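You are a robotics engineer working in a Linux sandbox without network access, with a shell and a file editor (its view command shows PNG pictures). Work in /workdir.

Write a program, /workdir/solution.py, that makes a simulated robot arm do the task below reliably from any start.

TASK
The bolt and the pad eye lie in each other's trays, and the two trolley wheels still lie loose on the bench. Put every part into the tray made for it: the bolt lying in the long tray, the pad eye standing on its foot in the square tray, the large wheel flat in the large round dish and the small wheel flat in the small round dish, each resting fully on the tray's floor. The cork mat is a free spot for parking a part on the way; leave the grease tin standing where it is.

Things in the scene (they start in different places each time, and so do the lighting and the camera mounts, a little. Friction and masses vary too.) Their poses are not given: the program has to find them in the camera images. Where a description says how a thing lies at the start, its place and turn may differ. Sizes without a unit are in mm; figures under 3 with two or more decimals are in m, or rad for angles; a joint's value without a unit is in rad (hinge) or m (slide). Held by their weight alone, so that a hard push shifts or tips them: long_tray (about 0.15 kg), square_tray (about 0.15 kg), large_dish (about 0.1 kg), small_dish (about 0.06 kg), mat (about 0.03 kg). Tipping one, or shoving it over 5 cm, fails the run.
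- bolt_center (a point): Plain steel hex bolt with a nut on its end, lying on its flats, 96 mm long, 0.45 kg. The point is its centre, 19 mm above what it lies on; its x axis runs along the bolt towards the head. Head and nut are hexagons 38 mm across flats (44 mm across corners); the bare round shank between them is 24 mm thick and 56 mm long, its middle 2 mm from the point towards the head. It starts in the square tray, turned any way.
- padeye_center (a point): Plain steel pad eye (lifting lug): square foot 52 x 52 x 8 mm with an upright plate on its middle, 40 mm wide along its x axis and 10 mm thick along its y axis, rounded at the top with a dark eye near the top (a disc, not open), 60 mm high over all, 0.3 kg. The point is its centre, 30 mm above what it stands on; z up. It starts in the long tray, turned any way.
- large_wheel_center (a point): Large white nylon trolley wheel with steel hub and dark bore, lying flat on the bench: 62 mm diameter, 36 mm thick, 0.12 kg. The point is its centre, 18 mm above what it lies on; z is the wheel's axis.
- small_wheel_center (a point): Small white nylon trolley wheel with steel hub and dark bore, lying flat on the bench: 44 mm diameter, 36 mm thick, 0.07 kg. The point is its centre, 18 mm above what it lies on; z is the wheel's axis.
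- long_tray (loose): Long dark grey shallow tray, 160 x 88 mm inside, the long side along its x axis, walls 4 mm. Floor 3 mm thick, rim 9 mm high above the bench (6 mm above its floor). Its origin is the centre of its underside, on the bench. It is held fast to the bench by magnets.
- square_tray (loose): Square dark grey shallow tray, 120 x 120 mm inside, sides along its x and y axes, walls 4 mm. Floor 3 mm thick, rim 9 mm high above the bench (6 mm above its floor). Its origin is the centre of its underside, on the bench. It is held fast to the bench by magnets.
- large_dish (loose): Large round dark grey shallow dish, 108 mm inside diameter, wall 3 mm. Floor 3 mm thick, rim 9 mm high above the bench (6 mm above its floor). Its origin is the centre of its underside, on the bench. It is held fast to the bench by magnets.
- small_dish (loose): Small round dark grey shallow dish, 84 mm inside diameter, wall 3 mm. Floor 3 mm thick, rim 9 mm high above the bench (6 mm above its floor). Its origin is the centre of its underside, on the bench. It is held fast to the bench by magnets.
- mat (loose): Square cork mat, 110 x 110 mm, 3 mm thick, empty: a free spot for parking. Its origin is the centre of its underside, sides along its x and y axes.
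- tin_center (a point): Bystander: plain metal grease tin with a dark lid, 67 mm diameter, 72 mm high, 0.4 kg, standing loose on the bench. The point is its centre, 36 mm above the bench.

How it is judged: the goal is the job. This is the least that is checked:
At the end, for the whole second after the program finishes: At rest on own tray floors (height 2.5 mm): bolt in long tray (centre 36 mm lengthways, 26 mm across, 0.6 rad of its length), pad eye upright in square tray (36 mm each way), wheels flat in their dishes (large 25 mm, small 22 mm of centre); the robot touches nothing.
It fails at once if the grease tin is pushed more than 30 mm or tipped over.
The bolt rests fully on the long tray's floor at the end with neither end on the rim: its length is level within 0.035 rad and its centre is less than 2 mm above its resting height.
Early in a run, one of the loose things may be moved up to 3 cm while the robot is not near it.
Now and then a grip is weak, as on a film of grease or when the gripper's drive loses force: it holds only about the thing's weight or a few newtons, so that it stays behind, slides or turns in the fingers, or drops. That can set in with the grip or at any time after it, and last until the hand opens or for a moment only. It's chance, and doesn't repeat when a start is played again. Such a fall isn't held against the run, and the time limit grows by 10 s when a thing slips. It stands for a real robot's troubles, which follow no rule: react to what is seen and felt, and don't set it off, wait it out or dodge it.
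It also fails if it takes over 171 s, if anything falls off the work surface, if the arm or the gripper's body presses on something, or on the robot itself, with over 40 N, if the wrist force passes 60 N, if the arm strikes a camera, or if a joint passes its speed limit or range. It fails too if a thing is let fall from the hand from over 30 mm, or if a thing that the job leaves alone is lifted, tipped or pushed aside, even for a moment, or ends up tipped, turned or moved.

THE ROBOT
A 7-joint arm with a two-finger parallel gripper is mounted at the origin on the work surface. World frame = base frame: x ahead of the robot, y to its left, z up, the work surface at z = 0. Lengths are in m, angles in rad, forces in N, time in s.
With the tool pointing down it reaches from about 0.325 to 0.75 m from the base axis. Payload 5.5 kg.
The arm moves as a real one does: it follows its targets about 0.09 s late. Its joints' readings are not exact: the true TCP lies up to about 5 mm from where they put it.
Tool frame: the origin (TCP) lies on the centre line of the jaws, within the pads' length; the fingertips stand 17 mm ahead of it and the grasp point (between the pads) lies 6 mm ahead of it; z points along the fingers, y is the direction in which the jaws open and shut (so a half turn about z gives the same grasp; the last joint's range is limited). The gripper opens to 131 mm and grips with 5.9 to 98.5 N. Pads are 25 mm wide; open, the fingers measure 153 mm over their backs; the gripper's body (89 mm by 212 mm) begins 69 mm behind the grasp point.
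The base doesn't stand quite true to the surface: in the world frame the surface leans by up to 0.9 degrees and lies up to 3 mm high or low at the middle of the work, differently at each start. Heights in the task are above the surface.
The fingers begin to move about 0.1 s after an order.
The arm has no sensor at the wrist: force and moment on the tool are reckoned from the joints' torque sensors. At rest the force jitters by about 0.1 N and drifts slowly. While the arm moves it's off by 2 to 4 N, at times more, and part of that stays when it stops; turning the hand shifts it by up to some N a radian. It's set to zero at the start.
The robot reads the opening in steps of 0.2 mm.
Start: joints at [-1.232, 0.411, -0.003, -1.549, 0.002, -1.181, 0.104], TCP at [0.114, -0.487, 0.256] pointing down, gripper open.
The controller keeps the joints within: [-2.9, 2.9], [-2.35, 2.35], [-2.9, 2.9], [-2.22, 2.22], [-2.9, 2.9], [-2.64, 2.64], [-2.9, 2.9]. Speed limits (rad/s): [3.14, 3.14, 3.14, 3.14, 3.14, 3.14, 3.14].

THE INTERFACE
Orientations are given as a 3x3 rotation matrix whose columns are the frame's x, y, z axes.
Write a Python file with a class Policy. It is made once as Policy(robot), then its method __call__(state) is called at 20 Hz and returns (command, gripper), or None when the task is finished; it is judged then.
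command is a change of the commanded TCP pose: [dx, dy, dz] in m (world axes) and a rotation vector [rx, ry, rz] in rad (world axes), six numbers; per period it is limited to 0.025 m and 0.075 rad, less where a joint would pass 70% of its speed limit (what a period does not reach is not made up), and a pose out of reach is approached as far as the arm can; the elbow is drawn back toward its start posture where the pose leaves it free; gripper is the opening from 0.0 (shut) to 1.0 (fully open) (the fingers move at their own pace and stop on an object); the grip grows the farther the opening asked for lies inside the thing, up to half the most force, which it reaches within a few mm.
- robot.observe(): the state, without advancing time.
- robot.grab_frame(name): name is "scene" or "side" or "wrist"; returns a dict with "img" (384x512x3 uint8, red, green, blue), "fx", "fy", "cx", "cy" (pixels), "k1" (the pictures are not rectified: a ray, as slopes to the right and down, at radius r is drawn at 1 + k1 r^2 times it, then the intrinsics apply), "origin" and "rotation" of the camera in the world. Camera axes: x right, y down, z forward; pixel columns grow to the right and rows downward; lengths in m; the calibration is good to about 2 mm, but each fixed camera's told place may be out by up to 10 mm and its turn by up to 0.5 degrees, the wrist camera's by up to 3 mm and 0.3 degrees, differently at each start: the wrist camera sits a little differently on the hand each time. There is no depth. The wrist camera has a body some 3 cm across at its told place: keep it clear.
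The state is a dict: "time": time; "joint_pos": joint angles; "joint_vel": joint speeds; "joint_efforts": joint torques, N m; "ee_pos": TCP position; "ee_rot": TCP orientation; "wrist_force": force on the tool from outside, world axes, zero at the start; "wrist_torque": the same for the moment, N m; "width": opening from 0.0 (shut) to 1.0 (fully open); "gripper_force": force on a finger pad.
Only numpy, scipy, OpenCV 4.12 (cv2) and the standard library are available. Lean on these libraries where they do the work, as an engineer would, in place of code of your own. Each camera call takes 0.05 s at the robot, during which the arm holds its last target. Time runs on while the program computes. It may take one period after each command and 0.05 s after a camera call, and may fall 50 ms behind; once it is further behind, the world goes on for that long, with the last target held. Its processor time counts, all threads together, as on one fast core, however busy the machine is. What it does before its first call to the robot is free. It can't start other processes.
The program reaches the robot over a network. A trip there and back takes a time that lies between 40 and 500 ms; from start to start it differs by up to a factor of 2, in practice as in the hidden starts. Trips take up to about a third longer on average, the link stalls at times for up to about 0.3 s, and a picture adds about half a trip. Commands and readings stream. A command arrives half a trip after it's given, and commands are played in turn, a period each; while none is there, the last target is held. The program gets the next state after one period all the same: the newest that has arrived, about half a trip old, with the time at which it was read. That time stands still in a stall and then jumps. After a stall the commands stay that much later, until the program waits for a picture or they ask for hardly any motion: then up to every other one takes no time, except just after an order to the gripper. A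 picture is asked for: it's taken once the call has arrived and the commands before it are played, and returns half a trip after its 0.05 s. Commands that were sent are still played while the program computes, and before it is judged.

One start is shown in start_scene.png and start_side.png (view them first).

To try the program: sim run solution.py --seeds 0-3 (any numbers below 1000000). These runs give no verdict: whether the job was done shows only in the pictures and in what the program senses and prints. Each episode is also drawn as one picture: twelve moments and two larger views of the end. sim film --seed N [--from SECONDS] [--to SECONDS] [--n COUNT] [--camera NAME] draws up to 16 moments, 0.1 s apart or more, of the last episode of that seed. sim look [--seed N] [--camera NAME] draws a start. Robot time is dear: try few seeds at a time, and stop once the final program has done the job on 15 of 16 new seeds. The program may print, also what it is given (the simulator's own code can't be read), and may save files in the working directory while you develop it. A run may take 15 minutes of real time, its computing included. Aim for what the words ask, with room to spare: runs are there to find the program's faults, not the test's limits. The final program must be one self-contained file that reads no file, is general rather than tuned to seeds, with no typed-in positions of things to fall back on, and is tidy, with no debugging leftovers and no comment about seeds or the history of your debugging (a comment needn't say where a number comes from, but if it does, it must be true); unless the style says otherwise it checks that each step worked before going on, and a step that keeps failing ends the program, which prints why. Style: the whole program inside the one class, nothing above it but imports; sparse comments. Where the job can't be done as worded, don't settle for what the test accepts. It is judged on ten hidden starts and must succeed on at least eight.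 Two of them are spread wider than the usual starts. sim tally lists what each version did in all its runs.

View /workdir/start_scene.png

View /workdir/start_side.png

```bash
cd /workdir; ls -la; sim --help; sim run --help; sim look --help; sim film --help; nproc; python3 -c "import cv2,scipy,numpy;print(cv2.__version__,scipy.__version__,numpy.__version__)"
```

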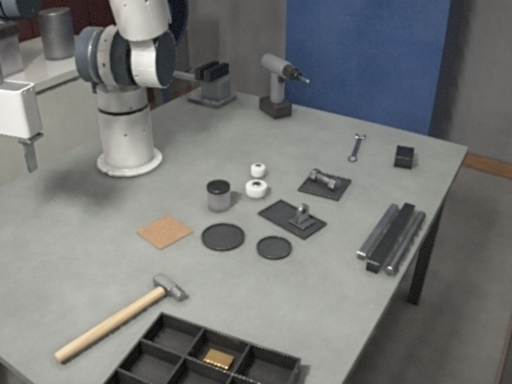

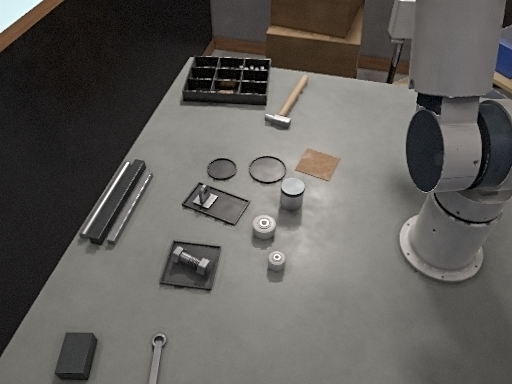

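```text
total 524
drwxr-xr-x  3 agent agent   4096 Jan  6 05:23 .
drwxr-xr-x 23 root  root    4096 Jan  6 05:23 ..
drwxr-xr-x  2 agent agent   4096 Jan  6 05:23 pics
-rw-r--r--  1 agent agent 252133 Jan  1  1970 start_scene.png
-rw-r--r--  1 agent agent 266905 Jan  1  1970 start_side.png
usage: sim [-h] {run,look,film,tally} ...

positional arguments:
  {run,look,film,tally}

options:
  -h, --help            show this help message and exit
usage: sim run [-h] [--seeds SEEDS] [--film] program

positional arguments:
  program

options:
  -h, --help     show this help message and exit
  --seeds SEEDS
  --film
usage: sim look [-h] [--seed SEED] [--camera CAMERA]

options:
  -h, --help       show this help message and exit
  --seed SEED
  --camera CAMERA
usage: sim film [-h] [--seed SEED] [--from START] [--to STOP] [--n N]
                [--camera CAMERA]

options:
  -h, --help       show this help message and exit
  --seed SEED
  --from START
  --to STOP
  --n N
  --camera CAMERA
4
4.12.0 1.16.1 2.3.5
```

```bash
cd /workdir; for s in 1 2 3; do sim look --seed $s; done; sim look --seed 1 --camera wrist; ls pics; sim tally; python3 -c "import matplotlib; print(matplotlib.__version__)"
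```

```text
picture: /workdir/pics/look_1.png
picture: /workdir/pics/look_2.png
picture: /workdir/pics/look_3.png
picture: /workdir/pics/look_4.png
look_1.png
look_2.png
look_3.png
look_4.png
no runs yet
Traceback (most recent call last):
  File "<string>", line 1, in <module>
    import matplotlib; print(matplotlib.__version__)
    ^^^^^^^^^^^^^^^^^
ModuleNotFoundError: No module named 'matplotlib'
```

View /workdir/pics/look_1.png

View /workdir/pics/look_2.png

View /workdir/pics/look_3.png

View /workdir/pics/look_4.png

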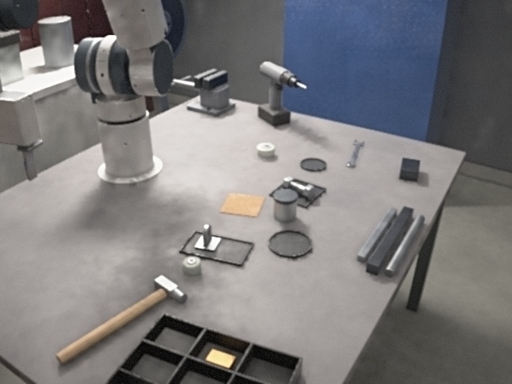

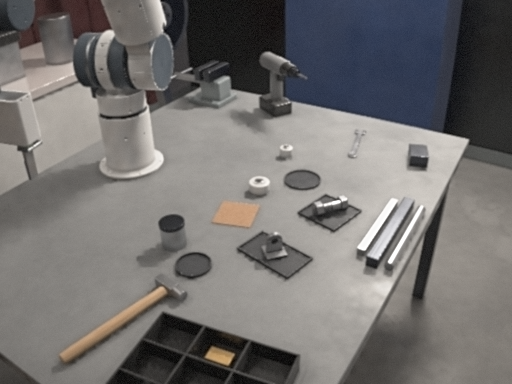

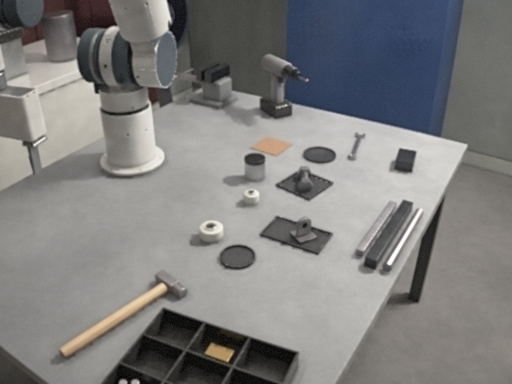

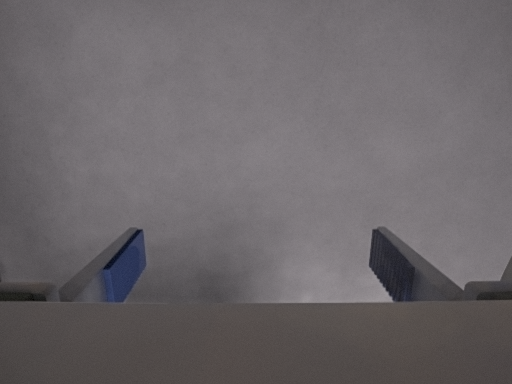

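```bash
cd /workdir; mkdir -p dev data; cat > dev/probe.py <<'E'
import numpy as np, pickle, time, os
from scipy.spatial.transform import Rotation as Rot
np.set_printoptions(precision=4,suppress=True)
class Policy:
    def __init__(s,robot):
        s.r=robot; s.g=s.run(); s.fr=[]; s.log=[]
    def __call__(s,st):
        s.st=st; s.log.append(st)
        return next(s.g,None)
    def grab(s,n):
        t=s.r.observe()['time']
        f=s.r.grab_frame(n); f['name']=n; f['st']=s.r.observe(); s.fr.append(f)
        print(n,t,f['st']['time'],{k:v for k,v in f.items() if k not in('img','st')} if len(s.fr)<5 else '')
    def move(s,p,R,v=0.4):
        p=np.array(p);d=p-s.p; rv=Rot.from_matrix(R@s.R.T).as_rotvec()
        n=int(max(np.linalg.norm(d)/v,np.linalg.norm(rv)/0.9)*1.5/0.05)+2
        u=np.linspace(0,1,n+1);u=u*u*(3-2*u)
        for k in np.diff(u): yield np.r_[d*k,rv*k],1.0
        s.p=p;s.R=R
        for i in range(12): yield np.zeros(6),1.0
        print(s.st['time'],s.st['ee_pos']-p,Rot.from_matrix(s.st['ee_rot']@R.T).as_rotvec(),s.st['joint_pos'],s.st['wrist_force'])
    def run(s):
        print(s.st)
        s.p=np.array(s.st['ee_pos']);s.R=np.array(s.st['ee_rot'])
        for n in('scene','side','wrist'): s.grab(n)
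        R0=s.R
        a0=np.arctan2(R0[1,0],R0[0,0]); print('yaw',a0)
        def D(a): return np.array([[np.cos(a),np.sin(a),0],[np.sin(a),-np.cos(a),0],[0,0,-1]])
        y=0 if abs(a0)<np.pi/2 else np.pi
        for p in [(0.45,-0.25,0.3),(0.45,0,0.3),(0.45,0.25,0.3),(0.55,0.1,0.2),(0.55,-0.1,0.2)]:
            yield from s.move(p,D(y)); s.grab('wrist')
        pickle.dump((s.fr,s.log),open('data/p%d.pkl'%len(os.listdir('data')),'wb'))
E
sim run dev/probe.py --seeds 1
```

```text
seed 1: ran (11.77 s)
  peaks (forces smoothed over 0.04 s; joint_speed as a share of its limit): {'wrist_N': 2.64, 'joint_speed': 0.26}
  printed:
    {'time': 0.0, 'joint_pos': array([-1.2325,  0.4115, -0.0022, -1.5492,  0.0027, -1.1811,  0.1039]), 'joint_vel': array([-0.0015, -0.0005,  0.0021,  0.0022,  0.0014,  0.0017,  0.0005]), 'joint_efforts': array([  0.6194, -83.5879,  -4.5412,  29.896 ,  -1.829 ,  -0.027 ,
             0.0071]), 'ee_pos': array([ 0.1153, -0.4865,  0.2553]), 'ee_rot': array([[ 0.2293, -0.9734,  0.0015],
           [-0.9734, -0.2293,  0.0007],
           [-0.0004, -0.0016, -1.    ]]), 'wrist_force': array([0., 0., 0.]), 'wrist_torque': array([ 0.0035, -0.008 ,  0.0024]), 'gripper_force': 0.0, 'width': 1.0005034324942792}
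    scene 0.0 0.1333 {'fx': 491.099761860054, 'fy': 491.099761860054, 'cx': 257.89996268371453, 'cy': 193.75360251635246, 'k1': -0.16931054331031403, 'origin': array([ 1.1249, -1.0177,  0.7409]), 'rotation': array([[ 0.8544,  0.2581, -0.451 ],
           [ 0.5197, -0.4276,  0.7397],
           [-0.0019, -0.8663, -0.4995]]), 'name': 'scene'}
    side 0.1333 0.325 {'fx': 427.18856277550753, 'fy': 427.18856277550753, 'cx': 257.2779199354596, 'cy': 198.4421708495674, 'k1': -0.05799048339542828, 'origin': array([0.3411, 0.7412, 0.9222]), 'rotation': array([[-0.9767, -0.1622,  0.1403],
           [-0.2145,  0.7382, -0.6396],
           [ 0.0002, -0.6548, -0.7558]]), 'name': 'side'}
    wrist 0.325 0.5 {'fx': 338.844115916857, 'fy': 338.844115916857, 'cx': 252.0681129292312, 'cy': 194.01865985398567, 'k1': -0.03411733039422892, 'origin': array([ 0.1386, -0.5634,  0.4186]), 'rotation': array([[-0.9732, -0.222 , -0.0595],
           [-0.2298,  0.9372,  0.2624],
           [-0.0024,  0.2691, -0.9631]]), 'name': 'wrist'}
    yaw -1.3394309396680537
    3.4 [-0.0009 -0.0005  0.0003] [-0.0026 -0.      0.0002] [-0.5841  0.3375  0.2503 -1.5097 -0.0876 -1.3042 -0.3245] [1.1255 7.8967 0.0835]
    wrist 3.4 3.5833 {'fx': 338.844115916857, 'fy': 338.844115916857, 'cx': 252.0681129292312, 'cy': 194.01865985398567, 'k1': -0.03411733039422892, 'origin': array([ 0.5292, -0.2447,  0.4636]), 'rotation': array([[ 0.0006, -0.9632, -0.2688],
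           [-1.    , -0.0002, -0.0014],
           [ 0.0013,  0.2688, -0.9632]]), 'name': 'wrist'}
    5.1833 [-0.0013 -0.0007  0.0008] [-0.0017 -0.0012 -0.0024] [-0.0394  0.2074  0.1937 -1.6896 -0.0438 -1.2477  0.1666] [1.8273 7.2827 1.0758]
    wrist 5.1833 5.3667 
    6.9667 [-0.0002 -0.0009  0.0005] [-0.0029 -0.002  -0.0013] [ 0.4314  0.3379  0.2503 -1.5088 -0.0888 -1.3058  0.6928] [2.915  7.8861 0.1566]
    wrist 6.9667 7.15 
    8.6 [-0.0004 -0.0012  0.0011] [-0.0041 -0.0021  0.0008] [ 0.193   0.5451  0.127  -1.4871 -0.0783 -1.1134  0.3355] [1.7955 7.3563 0.7743]
    wrist 8.6 8.7833 
    10.2333 [-0.0008 -0.0006  0.0006] [-0.0015 -0.0013 -0.0012] [-0.1319  0.5612  0.072  -1.4655 -0.0442 -1.115  -0.0502] [1.3854 6.7907 0.3055]
    wrist 10.2333 10.425 
seed 1 drawn, picture: /workdir/pics/film_1_1.png
1 run
```

```bash
cd /workdir; cat > dev/show.py <<'E'
import pickle,sys,cv2,numpy as np
fr,log=pickle.load(open(sys.argv[1],'rb'))[:2]
idx=[int(a) for a in sys.argv[2:]] or range(len(fr))
ims=[fr[i]['img'][...,::-1] for i in idx]
while len(ims)%3: ims.append(ims[0]*0)
cv2.imwrite('v.png',np.vstack([np.hstack(ims[i:i+3]) for i in range(0,len(ims),3)]))
E
python3 dev/show.py data/p0.pkl 1 3 4 5 6 7
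```

View /workdir/v.png

View /workdir/pics/film_1_1.png

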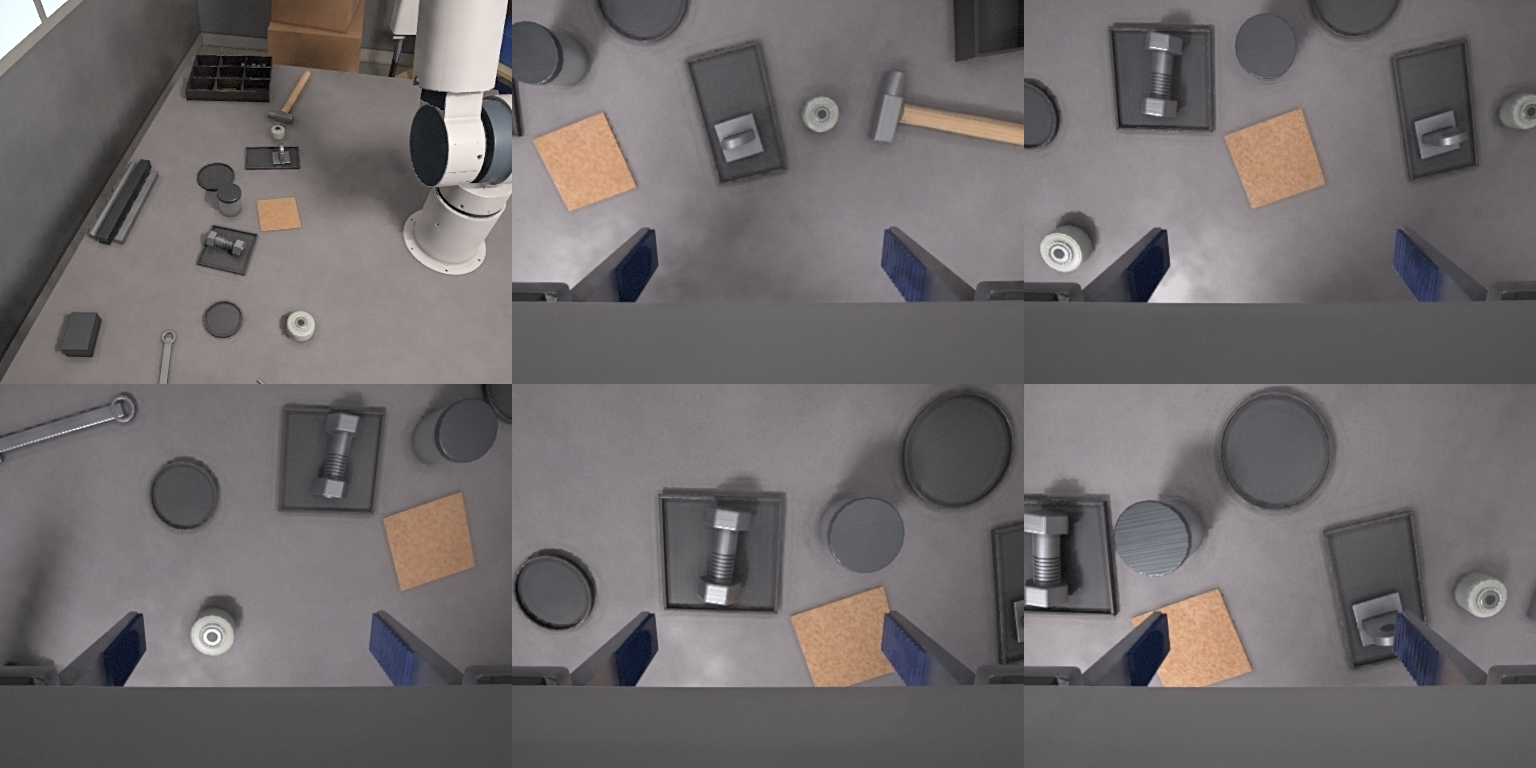

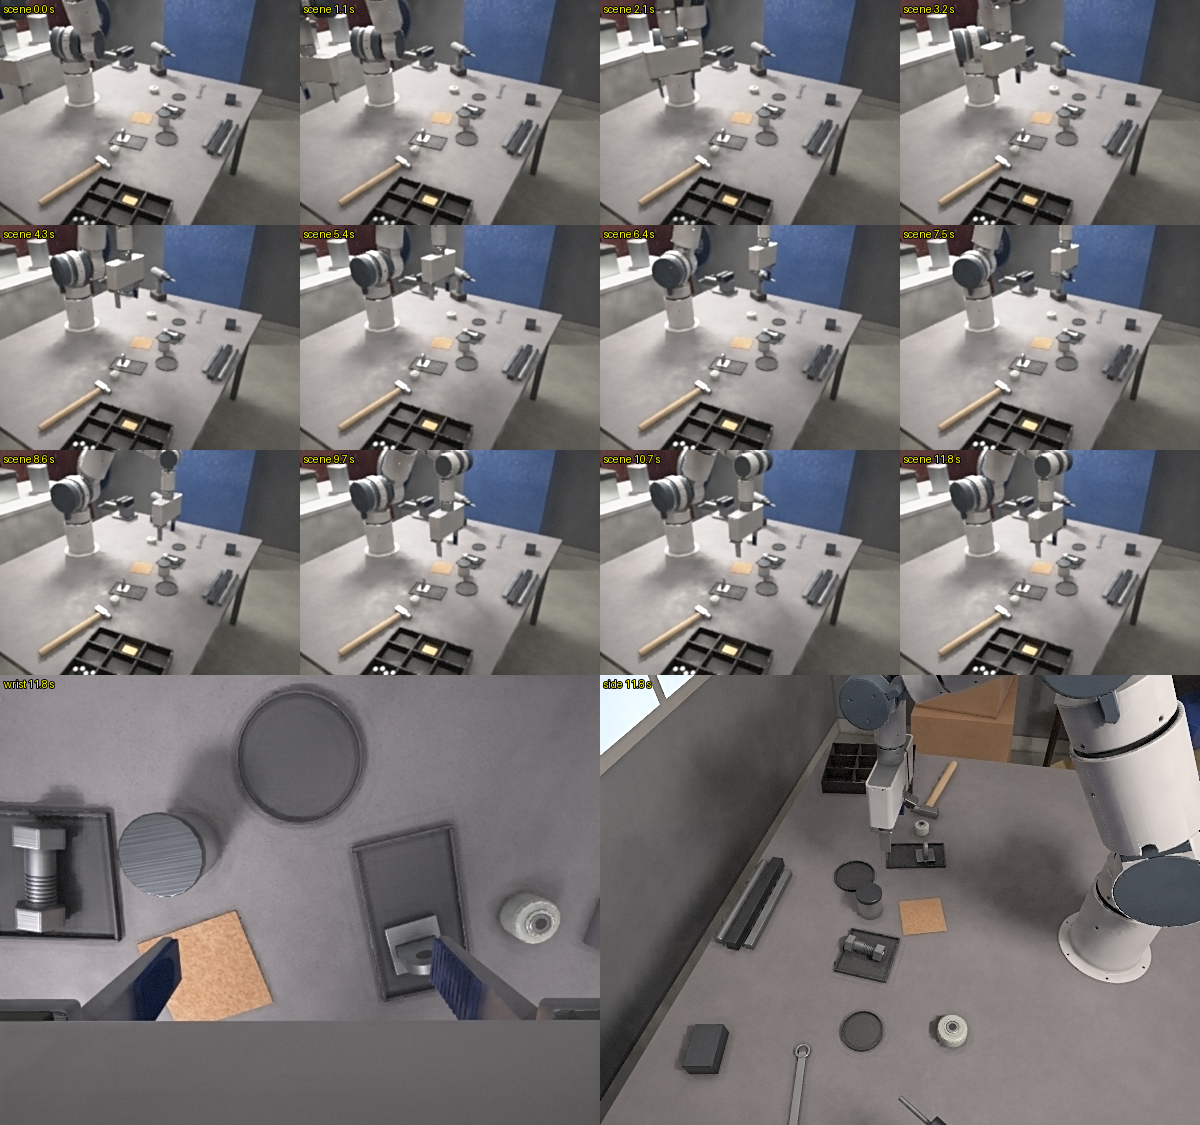

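```bash
cd /workdir; python3 - <<'E'
s=open('dev/probe.py').read()
a=s.index("        print(s.st)\n")
s=s[:a]+'''        s.p=np.array(s.st['ee_pos']);s.R=np.array(s.st['ee_rot'])
        s.grab('side')
        def D(a): return np.array([[np.cos(a),np.sin(a),0],[np.sin(a),-np.cos(a),0],[0,0,-1]])
        for a,r in [(-.66,.54),(-.33,.62),(0,.54),(.33,.62),(.66,.54)]:
            yield from s.move((r*np.cos(a),r*np.sin(a),.36),D(a),.45); s.grab('wrist')
        pickle.dump((s.fr,s.log),open('data/s%d.pkl'%(time.time()*1000%1e8),'wb'))
'''
s=s.replace(",{k:v for k,v in f.items() if k not in('img','st')} if len(s.fr)<5 else ''","")
open('dev/probe.py','w').write(s)
E
time sim run dev/probe.py --seeds 2-7; ls data
```

```text
seed 2: ran (9.84 s)
  peaks (forces smoothed over 0.04 s; joint_speed as a share of its limit): {'wrist_N': 2.94, 'joint_speed': 0.22}
  printed:
    side 0.0 0.1417
    2.0417 [-0.0014 -0.0018  0.0039] [-0.0075 -0.0039 -0.0011] [-0.7354  0.3658  0.2608 -1.2829 -0.0974 -1.4976  0.1764] [ 0.2076  0.2003 -0.4586]
    wrist 2.0417 2.25
    3.6 [-0.0012 -0.0024  0.0049] [-0.0068 -0.0076 -0.0023] [-0.4544  0.5423  0.4044 -0.9996 -0.2107 -1.6264  0.2156] [1.0841 0.212  1.2893]
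    wrist 3.6 3.8083
    5.1667 [-0.0016 -0.0018  0.0049] [-0.0018 -0.0087 -0.0027] [-0.115   0.3475  0.3152 -1.307  -0.1094 -1.4952  0.1926] [0.6468 1.5121 0.2915]
    wrist 5.1667 5.375
    6.725 [-0.0002 -0.0019  0.0046] [ 0.0002 -0.0098 -0.0021] [ 0.1858  0.5333  0.4382 -1.0173 -0.2228 -1.6235  0.2276] [-0.7348  1.5148 -0.6535]
    wrist 6.725 6.9333
    8.2833 [-0.0009 -0.002   0.0047] [ 0.0038 -0.0078 -0.0027] [ 0.53    0.3414  0.3375 -1.3165 -0.1148 -1.494   0.2001] [-1.8508  2.0652  0.1413]
    wrist 8.2833 8.4917
seed 3: ran (9.85 s)
  peaks (forces smoothed over 0.04 s; joint_speed as a share of its limit): {'wrist_N': 5.09, 'joint_speed': 0.22}
  printed:
    side 0.0 0.1417
    2.05 [-0.0004 -0.0049  0.006 ] [-0.0109 -0.0095 -0.0012] [-0.7393  0.366   0.2612 -1.2767 -0.0979 -1.4971  0.1725] [-1.7173 -1.1264 -1.4784]
    wrist 2.05 2.25
    3.5917 [-0.0002 -0.0056  0.0071] [-0.0084 -0.0142 -0.0024] [-0.459   0.541   0.4051 -0.9955 -0.2115 -1.625   0.2108] [-1.8957 -1.234  -0.6862]
    wrist 3.5917 3.8
    5.15 [-0.0006 -0.005   0.0071] [-0.0012 -0.0154 -0.0028] [-0.1211  0.3437  0.3144 -1.3064 -0.1086 -1.4926  0.1858] [-2.4562  0.1913 -0.7883]
    wrist 5.15 5.35
    6.7083 [ 0.0007 -0.0051  0.0067] [ 0.003  -0.0157 -0.0021] [ 0.1804  0.5268  0.4353 -1.0222 -0.2198 -1.6177  0.2209] [-2.4747 -0.1584  0.6243]
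    wrist 6.7083 6.9
    8.25 [ 0.0001 -0.0055  0.0071] [ 0.0083 -0.013  -0.0033] [ 0.5208  0.3312  0.3393 -1.3249 -0.113  -1.4888  0.1939] [-2.8274 -1.4278 -1.0971]
    wrist 8.25 8.5
seed 4: ran (10.32 s)
  peaks (forces smoothed over 0.04 s; joint_speed as a share of its limit): {'wrist_N': 2.91, 'joint_speed': 0.23}
  printed:
    side 0.0 0.1917
    2.1 [-0.0006 -0.0044  0.0028] [-0.0081 -0.0035 -0.0009] [-0.7401  0.3704  0.2648 -1.2793 -0.1007 -1.4972  0.1751] [ 2.7187 -1.6014 -0.5267]
    wrist 2.1 2.375
    3.725 [-0.0002 -0.0051  0.0035] [-0.007  -0.0071 -0.0022] [-0.4589  0.5469  0.4083 -0.9959 -0.2145 -1.6268  0.2133] [ 6.0231 -0.9054  0.7394]
    wrist 3.725 3.9667
    5.3333 [-0.0016 -0.0053  0.0021] [-0.0022 -0.0042 -0.0047] [-0.1301  0.3488  0.3277 -1.3132 -0.1135 -1.4935  0.1922] [ 5.8481 -0.334  -0.5068]
    wrist 5.3333 5.7167
    7.0583 [ 0.0011 -0.0048  0.0037] [-0.0004 -0.0106 -0.0022] [ 0.1799  0.5331  0.4399 -1.0204 -0.2245 -1.6205  0.2239] [ 7.8109 -1.3118  0.5762]
    wrist 7.0583 7.3167
    8.675 [ 0.0002 -0.0046  0.0037] [ 0.0037 -0.008  -0.0028] [ 0.5233  0.3392  0.3392 -1.3227 -0.1148 -1.4901  0.1957] [8.2816 1.2656 0.1197]
    wrist 8.675 8.95
seed 5: ran (10.22 s)
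  peaks (forces smoothed over 0.04 s; joint_speed as a share of its limit): {'wrist_N': 2.93, 'joint_speed': 0.22}
  printed:
    side 0.0 0.1833
    2.0833 [-0.0015 -0.002   0.004 ] [-0.0081 -0.0037 -0.0012] [-0.7369  0.3652  0.2628 -1.2837 -0.0986 -1.4975  0.177 ] [-1.452  -2.0972 -0.0359]
    wrist 2.0833 2.3333
    3.6833 [-0.0012 -0.0027  0.0047] [-0.0071 -0.0073 -0.0025] [-0.4557  0.5421  0.4064 -1.0005 -0.212  -1.6264  0.2163] [-2.2275 -3.5741 -0.3667]
    wrist 3.6833 4.0083
    5.3583 [-0.0017 -0.002   0.005 ] [-0.002  -0.0087 -0.0031] [-0.1176  0.3462  0.3184 -1.3085 -0.1103 -1.4952  0.1936] [-1.2076 -3.3094  1.0703]
    wrist 5.3583 5.6167
    6.9667 [ 0.0001 -0.0024  0.0049] [-0.0005 -0.0108 -0.0025] [ 0.1837  0.5323  0.4412 -1.0184 -0.225  -1.6234  0.2286] [-0.806  -5.1831  0.392 ]
    wrist 6.9667 7.2333
    8.5833 [-0.0008 -0.0022  0.0049] [ 0.0038 -0.0081 -0.003 ] [ 0.5273  0.3402  0.341  -1.3179 -0.1157 -1.494   0.2011] [-0.3561 -5.122   0.9024]
    wrist 8.5833 8.8583
seed 6: ran (10.33 s)
  peaks (forces smoothed over 0.04 s; joint_speed as a share of its limit): {'wrist_N': 6.1, 'joint_speed': 0.23}
  printed:
    side 0.0 0.1833
    2.0833 [ 0.     -0.0034  0.0029] [-0.0068 -0.0047 -0.0002] [-0.7476  0.367   0.2768 -1.2836 -0.1022 -1.4969  0.1786] [-5.1092 -0.2106 -1.0283]
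    wrist 2.0833 2.5167
    3.8667 [-0.0002 -0.0051  0.0035] [-0.0069 -0.0071 -0.0021] [-0.4589  0.547   0.4083 -0.9959 -0.2144 -1.6268  0.2133] [-5.2636 -1.1882 -0.7169]
    wrist 3.8667 4.1333
    5.4833 [-0.0007 -0.0044  0.0038] [-0.0019 -0.0086 -0.0028] [-0.1217  0.3492  0.3182 -1.3076 -0.111  -1.4933  0.1889] [-6.9954 -1.6909  0.8199]
    wrist 5.4833 5.7417
    7.0917 [ 0.001  -0.0047  0.0037] [-0.0003 -0.0105 -0.0021] [ 0.1799  0.5331  0.4399 -1.0205 -0.2243 -1.6205  0.2238] [-7.0306 -2.6117 -0.1453]
    wrist 7.0917 7.3583
    8.7083 [ 0.0002 -0.0046  0.0037] [ 0.0038 -0.0079 -0.0027] [ 0.5238  0.3395  0.3385 -1.3224 -0.1146 -1.4901  0.1954] [-7.3241 -3.249   0.2031]
    wrist 8.7083 8.9667
seed 7: ran (10.06 s)
  peaks (forces smoothed over 0.04 s; joint_speed as a share of its limit): {'wrist_N': 2.97, 'joint_speed': 0.22}
  printed:
    side 0.0 0.1667
    2.0667 [-0.0005 -0.0051  0.006 ] [-0.0115 -0.0092 -0.0012] [-0.7408  0.3655  0.2633 -1.2774 -0.0992 -1.497   0.1731] [-2.1501  1.3467  0.1127]
    wrist 2.0667 2.3167
    3.6667 [-0.0002 -0.0058  0.007 ] [-0.0087 -0.014  -0.0025] [-0.46    0.541   0.4066 -0.9961 -0.2126 -1.6249  0.2113] [-2.9584  1.0729  0.322 ]
    wrist 3.6667 3.9167
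    5.2667 [-0.0006 -0.0051  0.0072] [-0.0013 -0.0155 -0.003 ] [-0.1229  0.3429  0.3167 -1.3072 -0.1092 -1.4926  0.1864] [-3.6995  0.9731  2.0629]
    wrist 5.2667 5.5083
    6.8583 [ 0.001  -0.0054  0.007 ] [ 0.0026 -0.0166 -0.0025] [ 0.1786  0.5261  0.4377 -1.0229 -0.2214 -1.6176  0.2217] [-3.4093  0.9117  1.745 ]
    wrist 6.8583 7.1083
    8.4583 [ 0.0002 -0.0053  0.0068] [ 0.0084 -0.0127 -0.003 ] [ 0.5225  0.3323  0.3371 -1.3239 -0.1124 -1.4886  0.1931] [-4.3755 -1.2176 -0.385 ]
    wrist 8.4583 8.7
seed 2 drawn, picture: /workdir/pics/film_7_2.png
seed 3 drawn, picture: /workdir/pics/film_7_3.png
seed 4 drawn, picture: /workdir/pics/film_7_4.png
seed 5 drawn, picture: /workdir/pics/film_7_5.png
seed 6 drawn, picture: /workdir/pics/film_7_6.png
seed 7 drawn, picture: /workdir/pics/film_7_7.png
6 run
p0.pkl
s13211910.pkl
s13212240.pkl
s13212717.pkl
s13212845.pkl
s13218884.pkl
s13219045.pkl

real	0m17.332s
user	0m0.023s
sys	0m0.004s
```

```bash
cd /workdir; python3 - <<'E'
import pickle,glob,numpy as np,cv2
np.set_printoptions(precision=4,suppress=True,linewidth=200)
fs=sorted(glob.glob('data/s*.pkl'))
fr,log=pickle.load(open(fs[1],'rb'))
for s in log[:75]: print(round(s['time'],3),s['ee_pos'],s['wrist_force'].round(1))
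for f in fs:
    fr,log=pickle.load(open(f,'rb'))
    for x in fr[1:3]:
        R=x['st']['ee_rot'];print(R.T@(x['origin']-x['st']['ee_pos']),(R.T@x['rotation'])[:,2],x['fx'],x['k1'])
for k in (0,1):
    rows=[]
    for f in fs[3*k:3*k+3]:
        fr,log=pickle.load(open(f,'rb'))
        rows.append(np.hstack([fr[i]['img'][:310,:,::-1] for i in (4,3,2)]))
    cv2.imwrite('v%d.png'%k,np.vstack(rows))
E
```

View /workdir/v0.png

View /workdir/v1.png

```text
0.0 [ 0.1153 -0.4858  0.252 ] [0. 0. 0.]
0.233 [ 0.1152 -0.4859  0.252 ] [-0.2 -0.2  0.3]
0.283 [ 0.1152 -0.4858  0.252 ] [-0.2 -0.2  0.1]
0.333 [ 0.1152 -0.4858  0.252 ] [-0.2 -0.3  0.2]
0.383 [ 0.1152 -0.4859  0.252 ] [-0.2 -0.2  0.3]
0.425 [ 0.1152 -0.4858  0.252 ] [-0.6 -0.3  0.2]
0.475 [ 0.1164 -0.4853  0.2524] [-1.5 -0.9 -1.2]
0.533 [ 0.1215 -0.4832  0.2555] [-2.3  0.2 -1.6]
0.583 [ 0.1294 -0.4806  0.2597] [-1.7 -0.6 -0.2]
0.625 [ 0.1374 -0.477   0.2629] [-1.2 -1.6 -0.4]
0.683 [ 0.1504 -0.4704  0.2677] [-0.7 -2.  -0.6]
0.733 [ 0.1634 -0.464   0.2724] [-1.2 -1.5 -0.3]
0.783 [ 0.1778 -0.457   0.2774] [-0.8 -2.1  0.5]
0.825 [ 0.1903 -0.4503  0.2816] [-1.3 -2.5  0.9]
0.883 [ 0.2085 -0.4392  0.2871] [-1.3 -0.6 -0.8]
0.933 [ 0.2252 -0.4301  0.2925] [-1.  -1.6 -0.5]
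0.992 [ 0.2458 -0.4201  0.2998] [-0.4 -0.5  0.7]
1.033 [ 0.2608 -0.4128  0.3052] [-0.5 -1.3 -0.2]
1.083 [ 0.2788 -0.4038  0.3115] [-0.6 -1.7  0.4]
1.133 [ 0.2967 -0.3949  0.3177] [-0.5 -2.2  0.9]
1.183 [ 0.3143 -0.3861  0.3238] [-0.2 -1.5 -0.4]
1.233 [ 0.3313 -0.3775  0.3304] [-1.1 -1.7 -0.7]
1.292 [ 0.3503 -0.3681  0.3392] [-1.  -0.8  0.7]
1.333 [ 0.3633 -0.3619  0.3446] [-0.4 -1.5  0.4]
1.383 [ 0.3774 -0.3547  0.3495] [-0.9 -1.9 -0. ]
1.433 [ 0.3901 -0.3482  0.3538] [-0.4 -2.1  0.3]
1.483 [ 0.4013 -0.3425  0.3574] [-0.6 -2.1  1. ]
1.533 [ 0.4107 -0.3377  0.3604] [-0.7 -1.9  0.6]
1.583 [ 0.4181 -0.3339  0.3627] [-0.8 -2.2  1.3]
1.633 [ 0.4233 -0.3314  0.3643] [ 0.3 -1.6  1.2]
1.683 [ 0.4259 -0.3305  0.3648] [ 0.  -1.8  0.8]
1.733 [ 0.4265 -0.3304  0.3645] [-1.5 -2.6  0.5]
1.792 [ 0.4272 -0.33    0.364 ] [-1.3 -2.2  0.3]
1.833 [ 0.4273 -0.33    0.3638] [-1.  -1.7 -0. ]
1.883 [ 0.4264 -0.3311  0.3639] [-1.4 -2.3  0. ]
1.933 [ 0.4256 -0.3322  0.364 ] [-1.5 -2.3  0.2]
1.992 [ 0.4252 -0.3329  0.364 ] [-1.4 -2.3  0.1]
2.033 [ 0.425  -0.3332  0.364 ] [-1.4 -2.1  0.1]
2.083 [ 0.4251 -0.3331  0.364 ] [-1.5 -2.1 -0. ]
2.392 [ 0.4256 -0.3322  0.3635] [-1.6 -2.1 -0. ]
2.425 [ 0.4257 -0.3321  0.3635] [-1.6 -2.1 -0. ]
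2.492 [ 0.4257 -0.3321  0.3635] [-1.6 -2.   0.1]
2.533 [ 0.4257 -0.3321  0.3635] [-1.9 -2.1 -0.1]
2.583 [ 0.4264 -0.3316  0.3637] [-2.9 -3.2  0.1]
2.633 [ 0.4293 -0.3292  0.3639] [-3.1 -3.8 -0.2]
2.683 [ 0.4351 -0.3241  0.364 ] [-3.4 -4.5 -0.1]
2.725 [ 0.4429 -0.3179  0.3641] [-4.1 -4.8  0.2]
2.783 [ 0.4579 -0.3058  0.364 ] [-2.4 -2.9  0.5]
2.833 [ 0.4727 -0.2936  0.364 ] [-2.2 -2.   0.6]
2.883 [ 0.4883 -0.2808  0.364 ] [-2.1 -2.4 -0.2]
2.942 [ 0.5071 -0.2653  0.3639] [-0.4 -2.7 -0.1]
2.983 [ 0.5205 -0.2542  0.3638] [-0.2 -2.4  0.2]
3.033 [ 0.536  -0.2413  0.3635] [-1.2 -2.7  0.6]
3.083 [ 0.5503 -0.2293  0.3631] [-1.2 -1.3 -0.8]
3.133 [ 0.563  -0.2186  0.3625] [-0.9 -1.9  1. ]
3.183 [ 0.5733 -0.2096  0.3619] [-0.6 -2.8  0.6]
3.233 [ 0.5809 -0.203   0.3611] [ 0.7 -2.4  0.2]
3.283 [ 0.5851 -0.1992  0.3605] [-0.7 -1.9 -0.2]
3.333 [ 0.586  -0.1987  0.3605] [-2.1 -2.8 -0.4]
3.383 [ 0.5861 -0.1996  0.3616] [-2.7 -3.9  0.2]
3.442 [ 0.5865 -0.1999  0.3625] [-2.  -3.1  0.2]
3.483 [ 0.5863 -0.2004  0.3626] [-1.9 -2.9 -0.7]
3.525 [ 0.5858 -0.2016  0.3629] [-2.3 -3.2 -1.1]
3.583 [ 0.5854 -0.2029  0.3638] [-2.3 -3.7 -0.3]
3.633 [ 0.5853 -0.2034  0.3644] [-2.3 -3.3 -0.4]
3.683 [ 0.5853 -0.2036  0.3647] [-2.2 -3.6 -0.4]
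4.058 [ 0.5856 -0.202   0.3637] [-2.4 -4.  -0.1]
4.108 [ 0.5856 -0.202   0.3636] [-2.4 -4.  -0.1]
4.158 [ 0.5856 -0.202   0.3636] [-2.5 -4.  -0.2]
4.217 [ 0.5856 -0.2018  0.3636] [-2.3 -4.6 -0.1]
4.267 [ 0.5851 -0.2006  0.363 ] [-1.5 -5.8  1.6]
4.308 [ 0.5836 -0.197   0.3609] [-1.8 -7.2  0.2]
4.358 [ 0.581  -0.1878  0.3585] [-1.6 -5.7 -0.4]
4.408 [ 0.5781 -0.1741  0.3583] [-0.5 -5.2  0.8]
4.458 [ 0.5751 -0.1578  0.3594] [-1.3 -2.2  1.5]
[ 0.0801 -0.0053 -0.1633] [-0.2688 -0.0003  0.9632] 338.844115916857 -0.03411733039422892
[ 0.0801 -0.0052 -0.1638] [-0.2681 -0.0004  0.9634] 338.844115916857 -0.03411733039422892
[ 0.0801 -0.0053 -0.1634] [-0.2687 -0.0003  0.9632] 338.844115916857 -0.03411733039422892
[ 0.0801 -0.0052 -0.1635] [-0.2685 -0.0002  0.9633] 338.844115916857 -0.03411733039422892
[ 0.0801 -0.0053 -0.1634] [-0.2687 -0.0003  0.9632] 338.844115916857 -0.03411733039422892
[ 0.0801 -0.0052 -0.1638] [-0.2681 -0.0004  0.9634] 338.844115916857 -0.03411733039422892
[ 0.0801 -0.0052 -0.1634] [-0.2687 -0.0002  0.9632] 338.844115916857 -0.03411733039422892
[ 0.0801 -0.0052 -0.1638] [-0.2682 -0.0004  0.9634] 338.844115916857 -0.03411733039422892
[ 0.0801 -0.0052 -0.1634] [-0.2687 -0.0002  0.9632] 338.844115916857 -0.03411733039422892
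[ 0.0801 -0.0052 -0.1638] [-0.2681 -0.0003  0.9634] 338.844115916857 -0.03411733039422892
[ 0.0801 -0.0053 -0.1634] [-0.2688 -0.0002  0.9632] 338.844115916857 -0.03411733039422892
[ 0.0801 -0.0052 -0.1638] [-0.2681 -0.0003  0.9634] 338.844115916857 -0.03411733039422892
```

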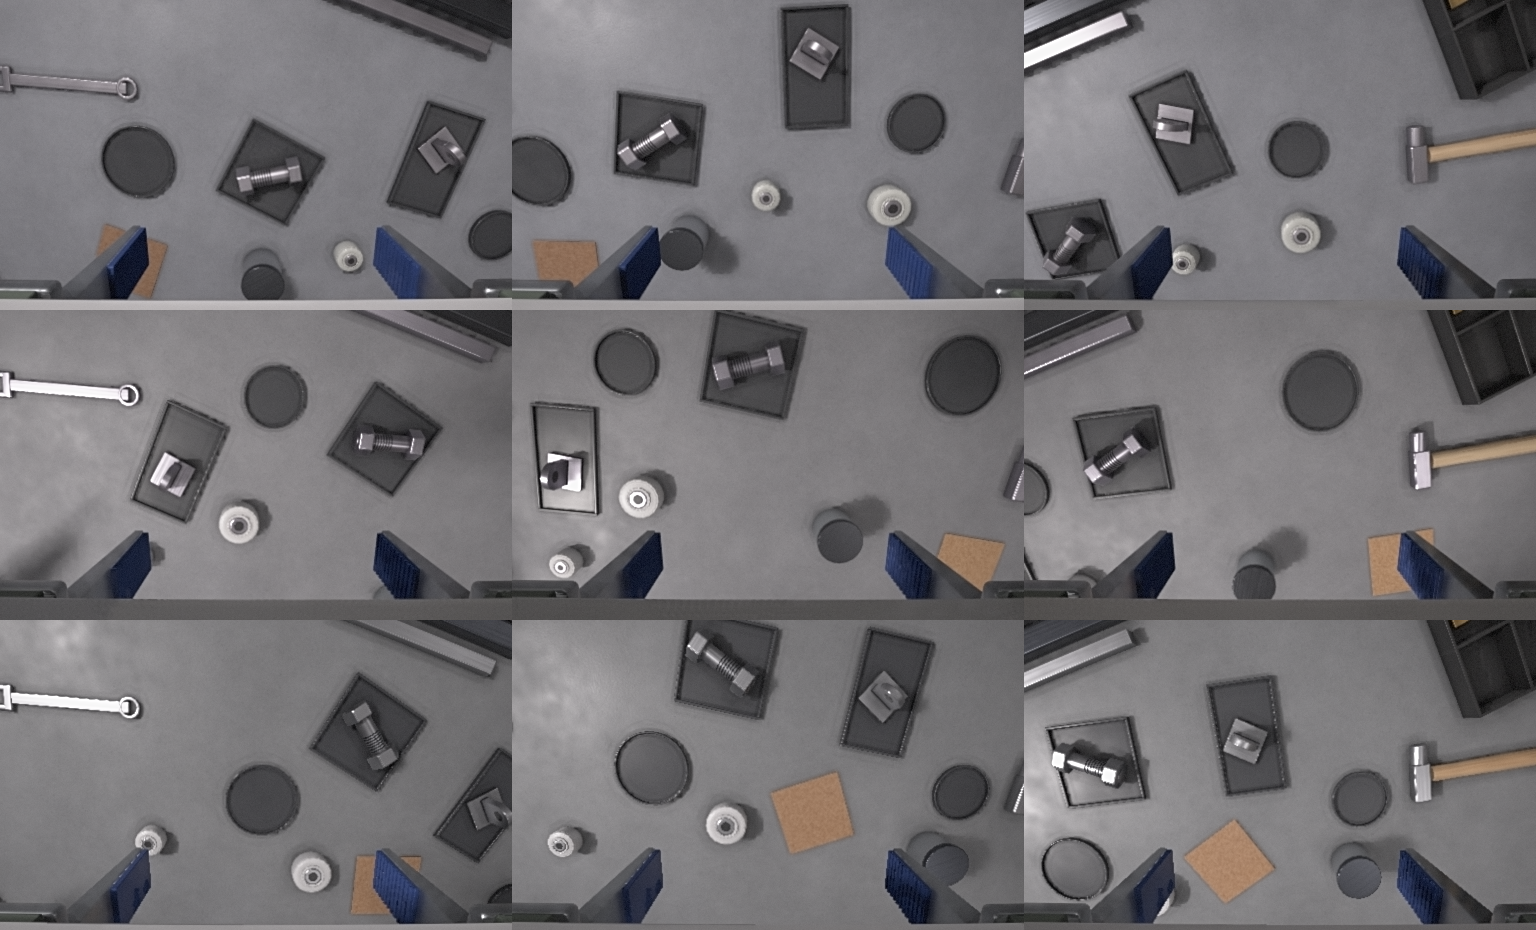

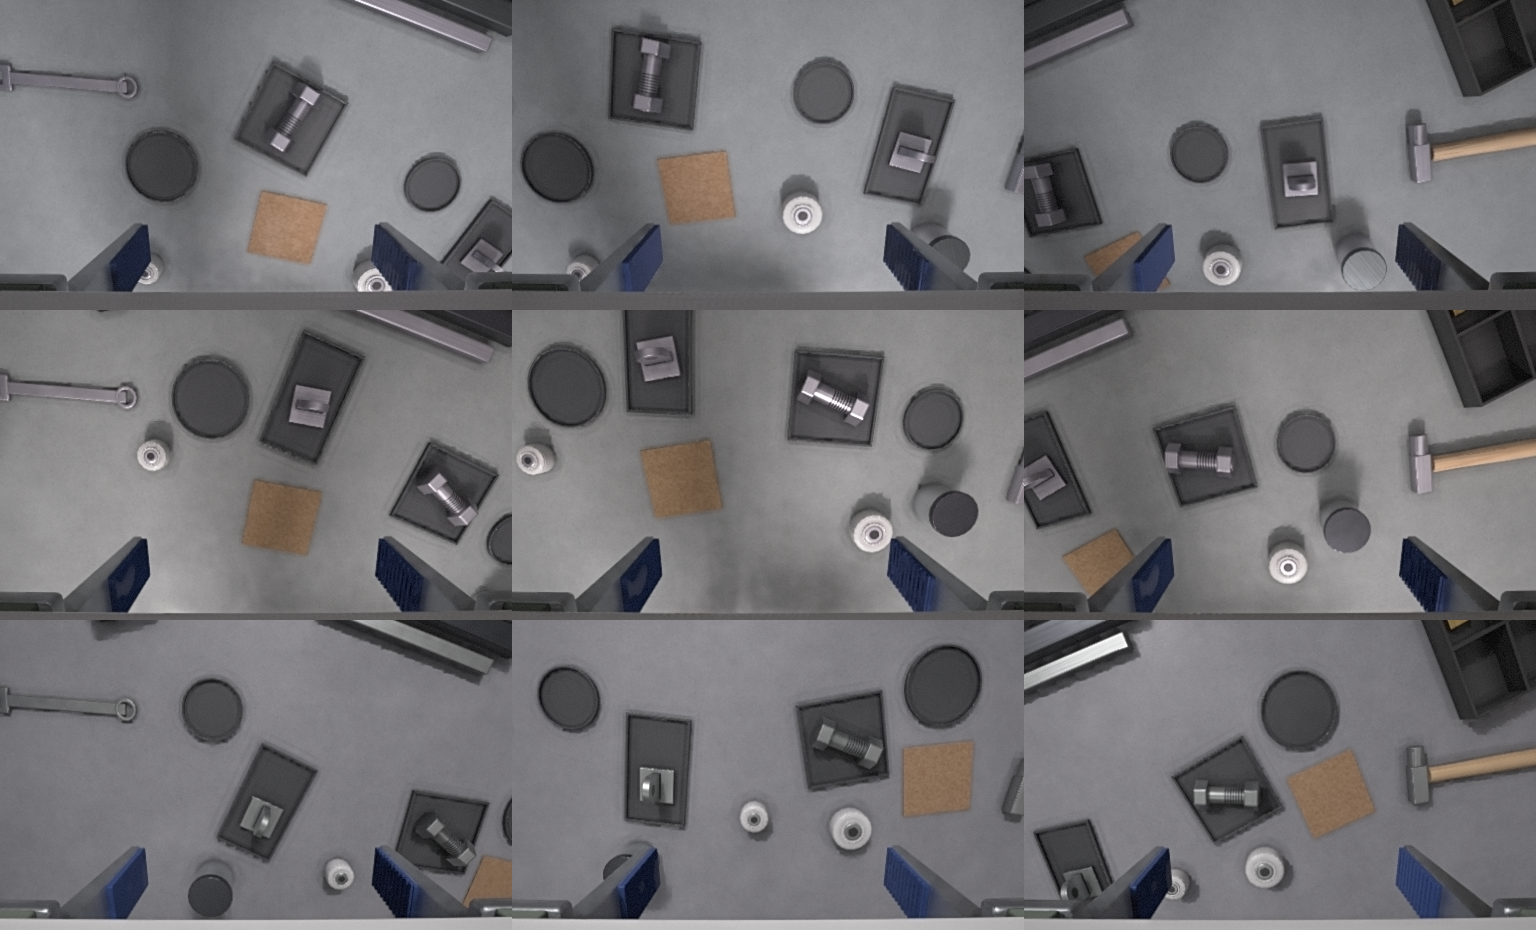

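```bash
cd /workdir; python3 - <<'E'
import pickle,cv2,numpy as np,glob
fr,log=pickle.load(open('data/p0.pkl','rb'))
fs=sorted(glob.glob('data/s*.pkl'))
c=[(fr[6],213,175),(fr[7],457,211),(fr[5],213,250),(fr[7],355,235),(fr[3],226,137),(fr[7],22,170),(fr[7],130,155),(fr[6],445,68)]
f2=pickle.load(open(fs[4],'rb'))[0];c+=[(f2[3],360,222),(f2[4],152,145),(f2[3],322,88),(f2[3],145,48)]
ims=[cv2.resize(cv2.getRectSubPix(f['img'],(120,120),(x,y)),None,fx=3.2,fy=3.2,interpolation=cv2.INTER_CUBIC)[...,::-1] for f,x,y in c]
cv2.imwrite('v.png',np.vstack([np.hstack(ims[i:i+4]) for i in (0,4,8)]))
E
```

View /workdir/v.png

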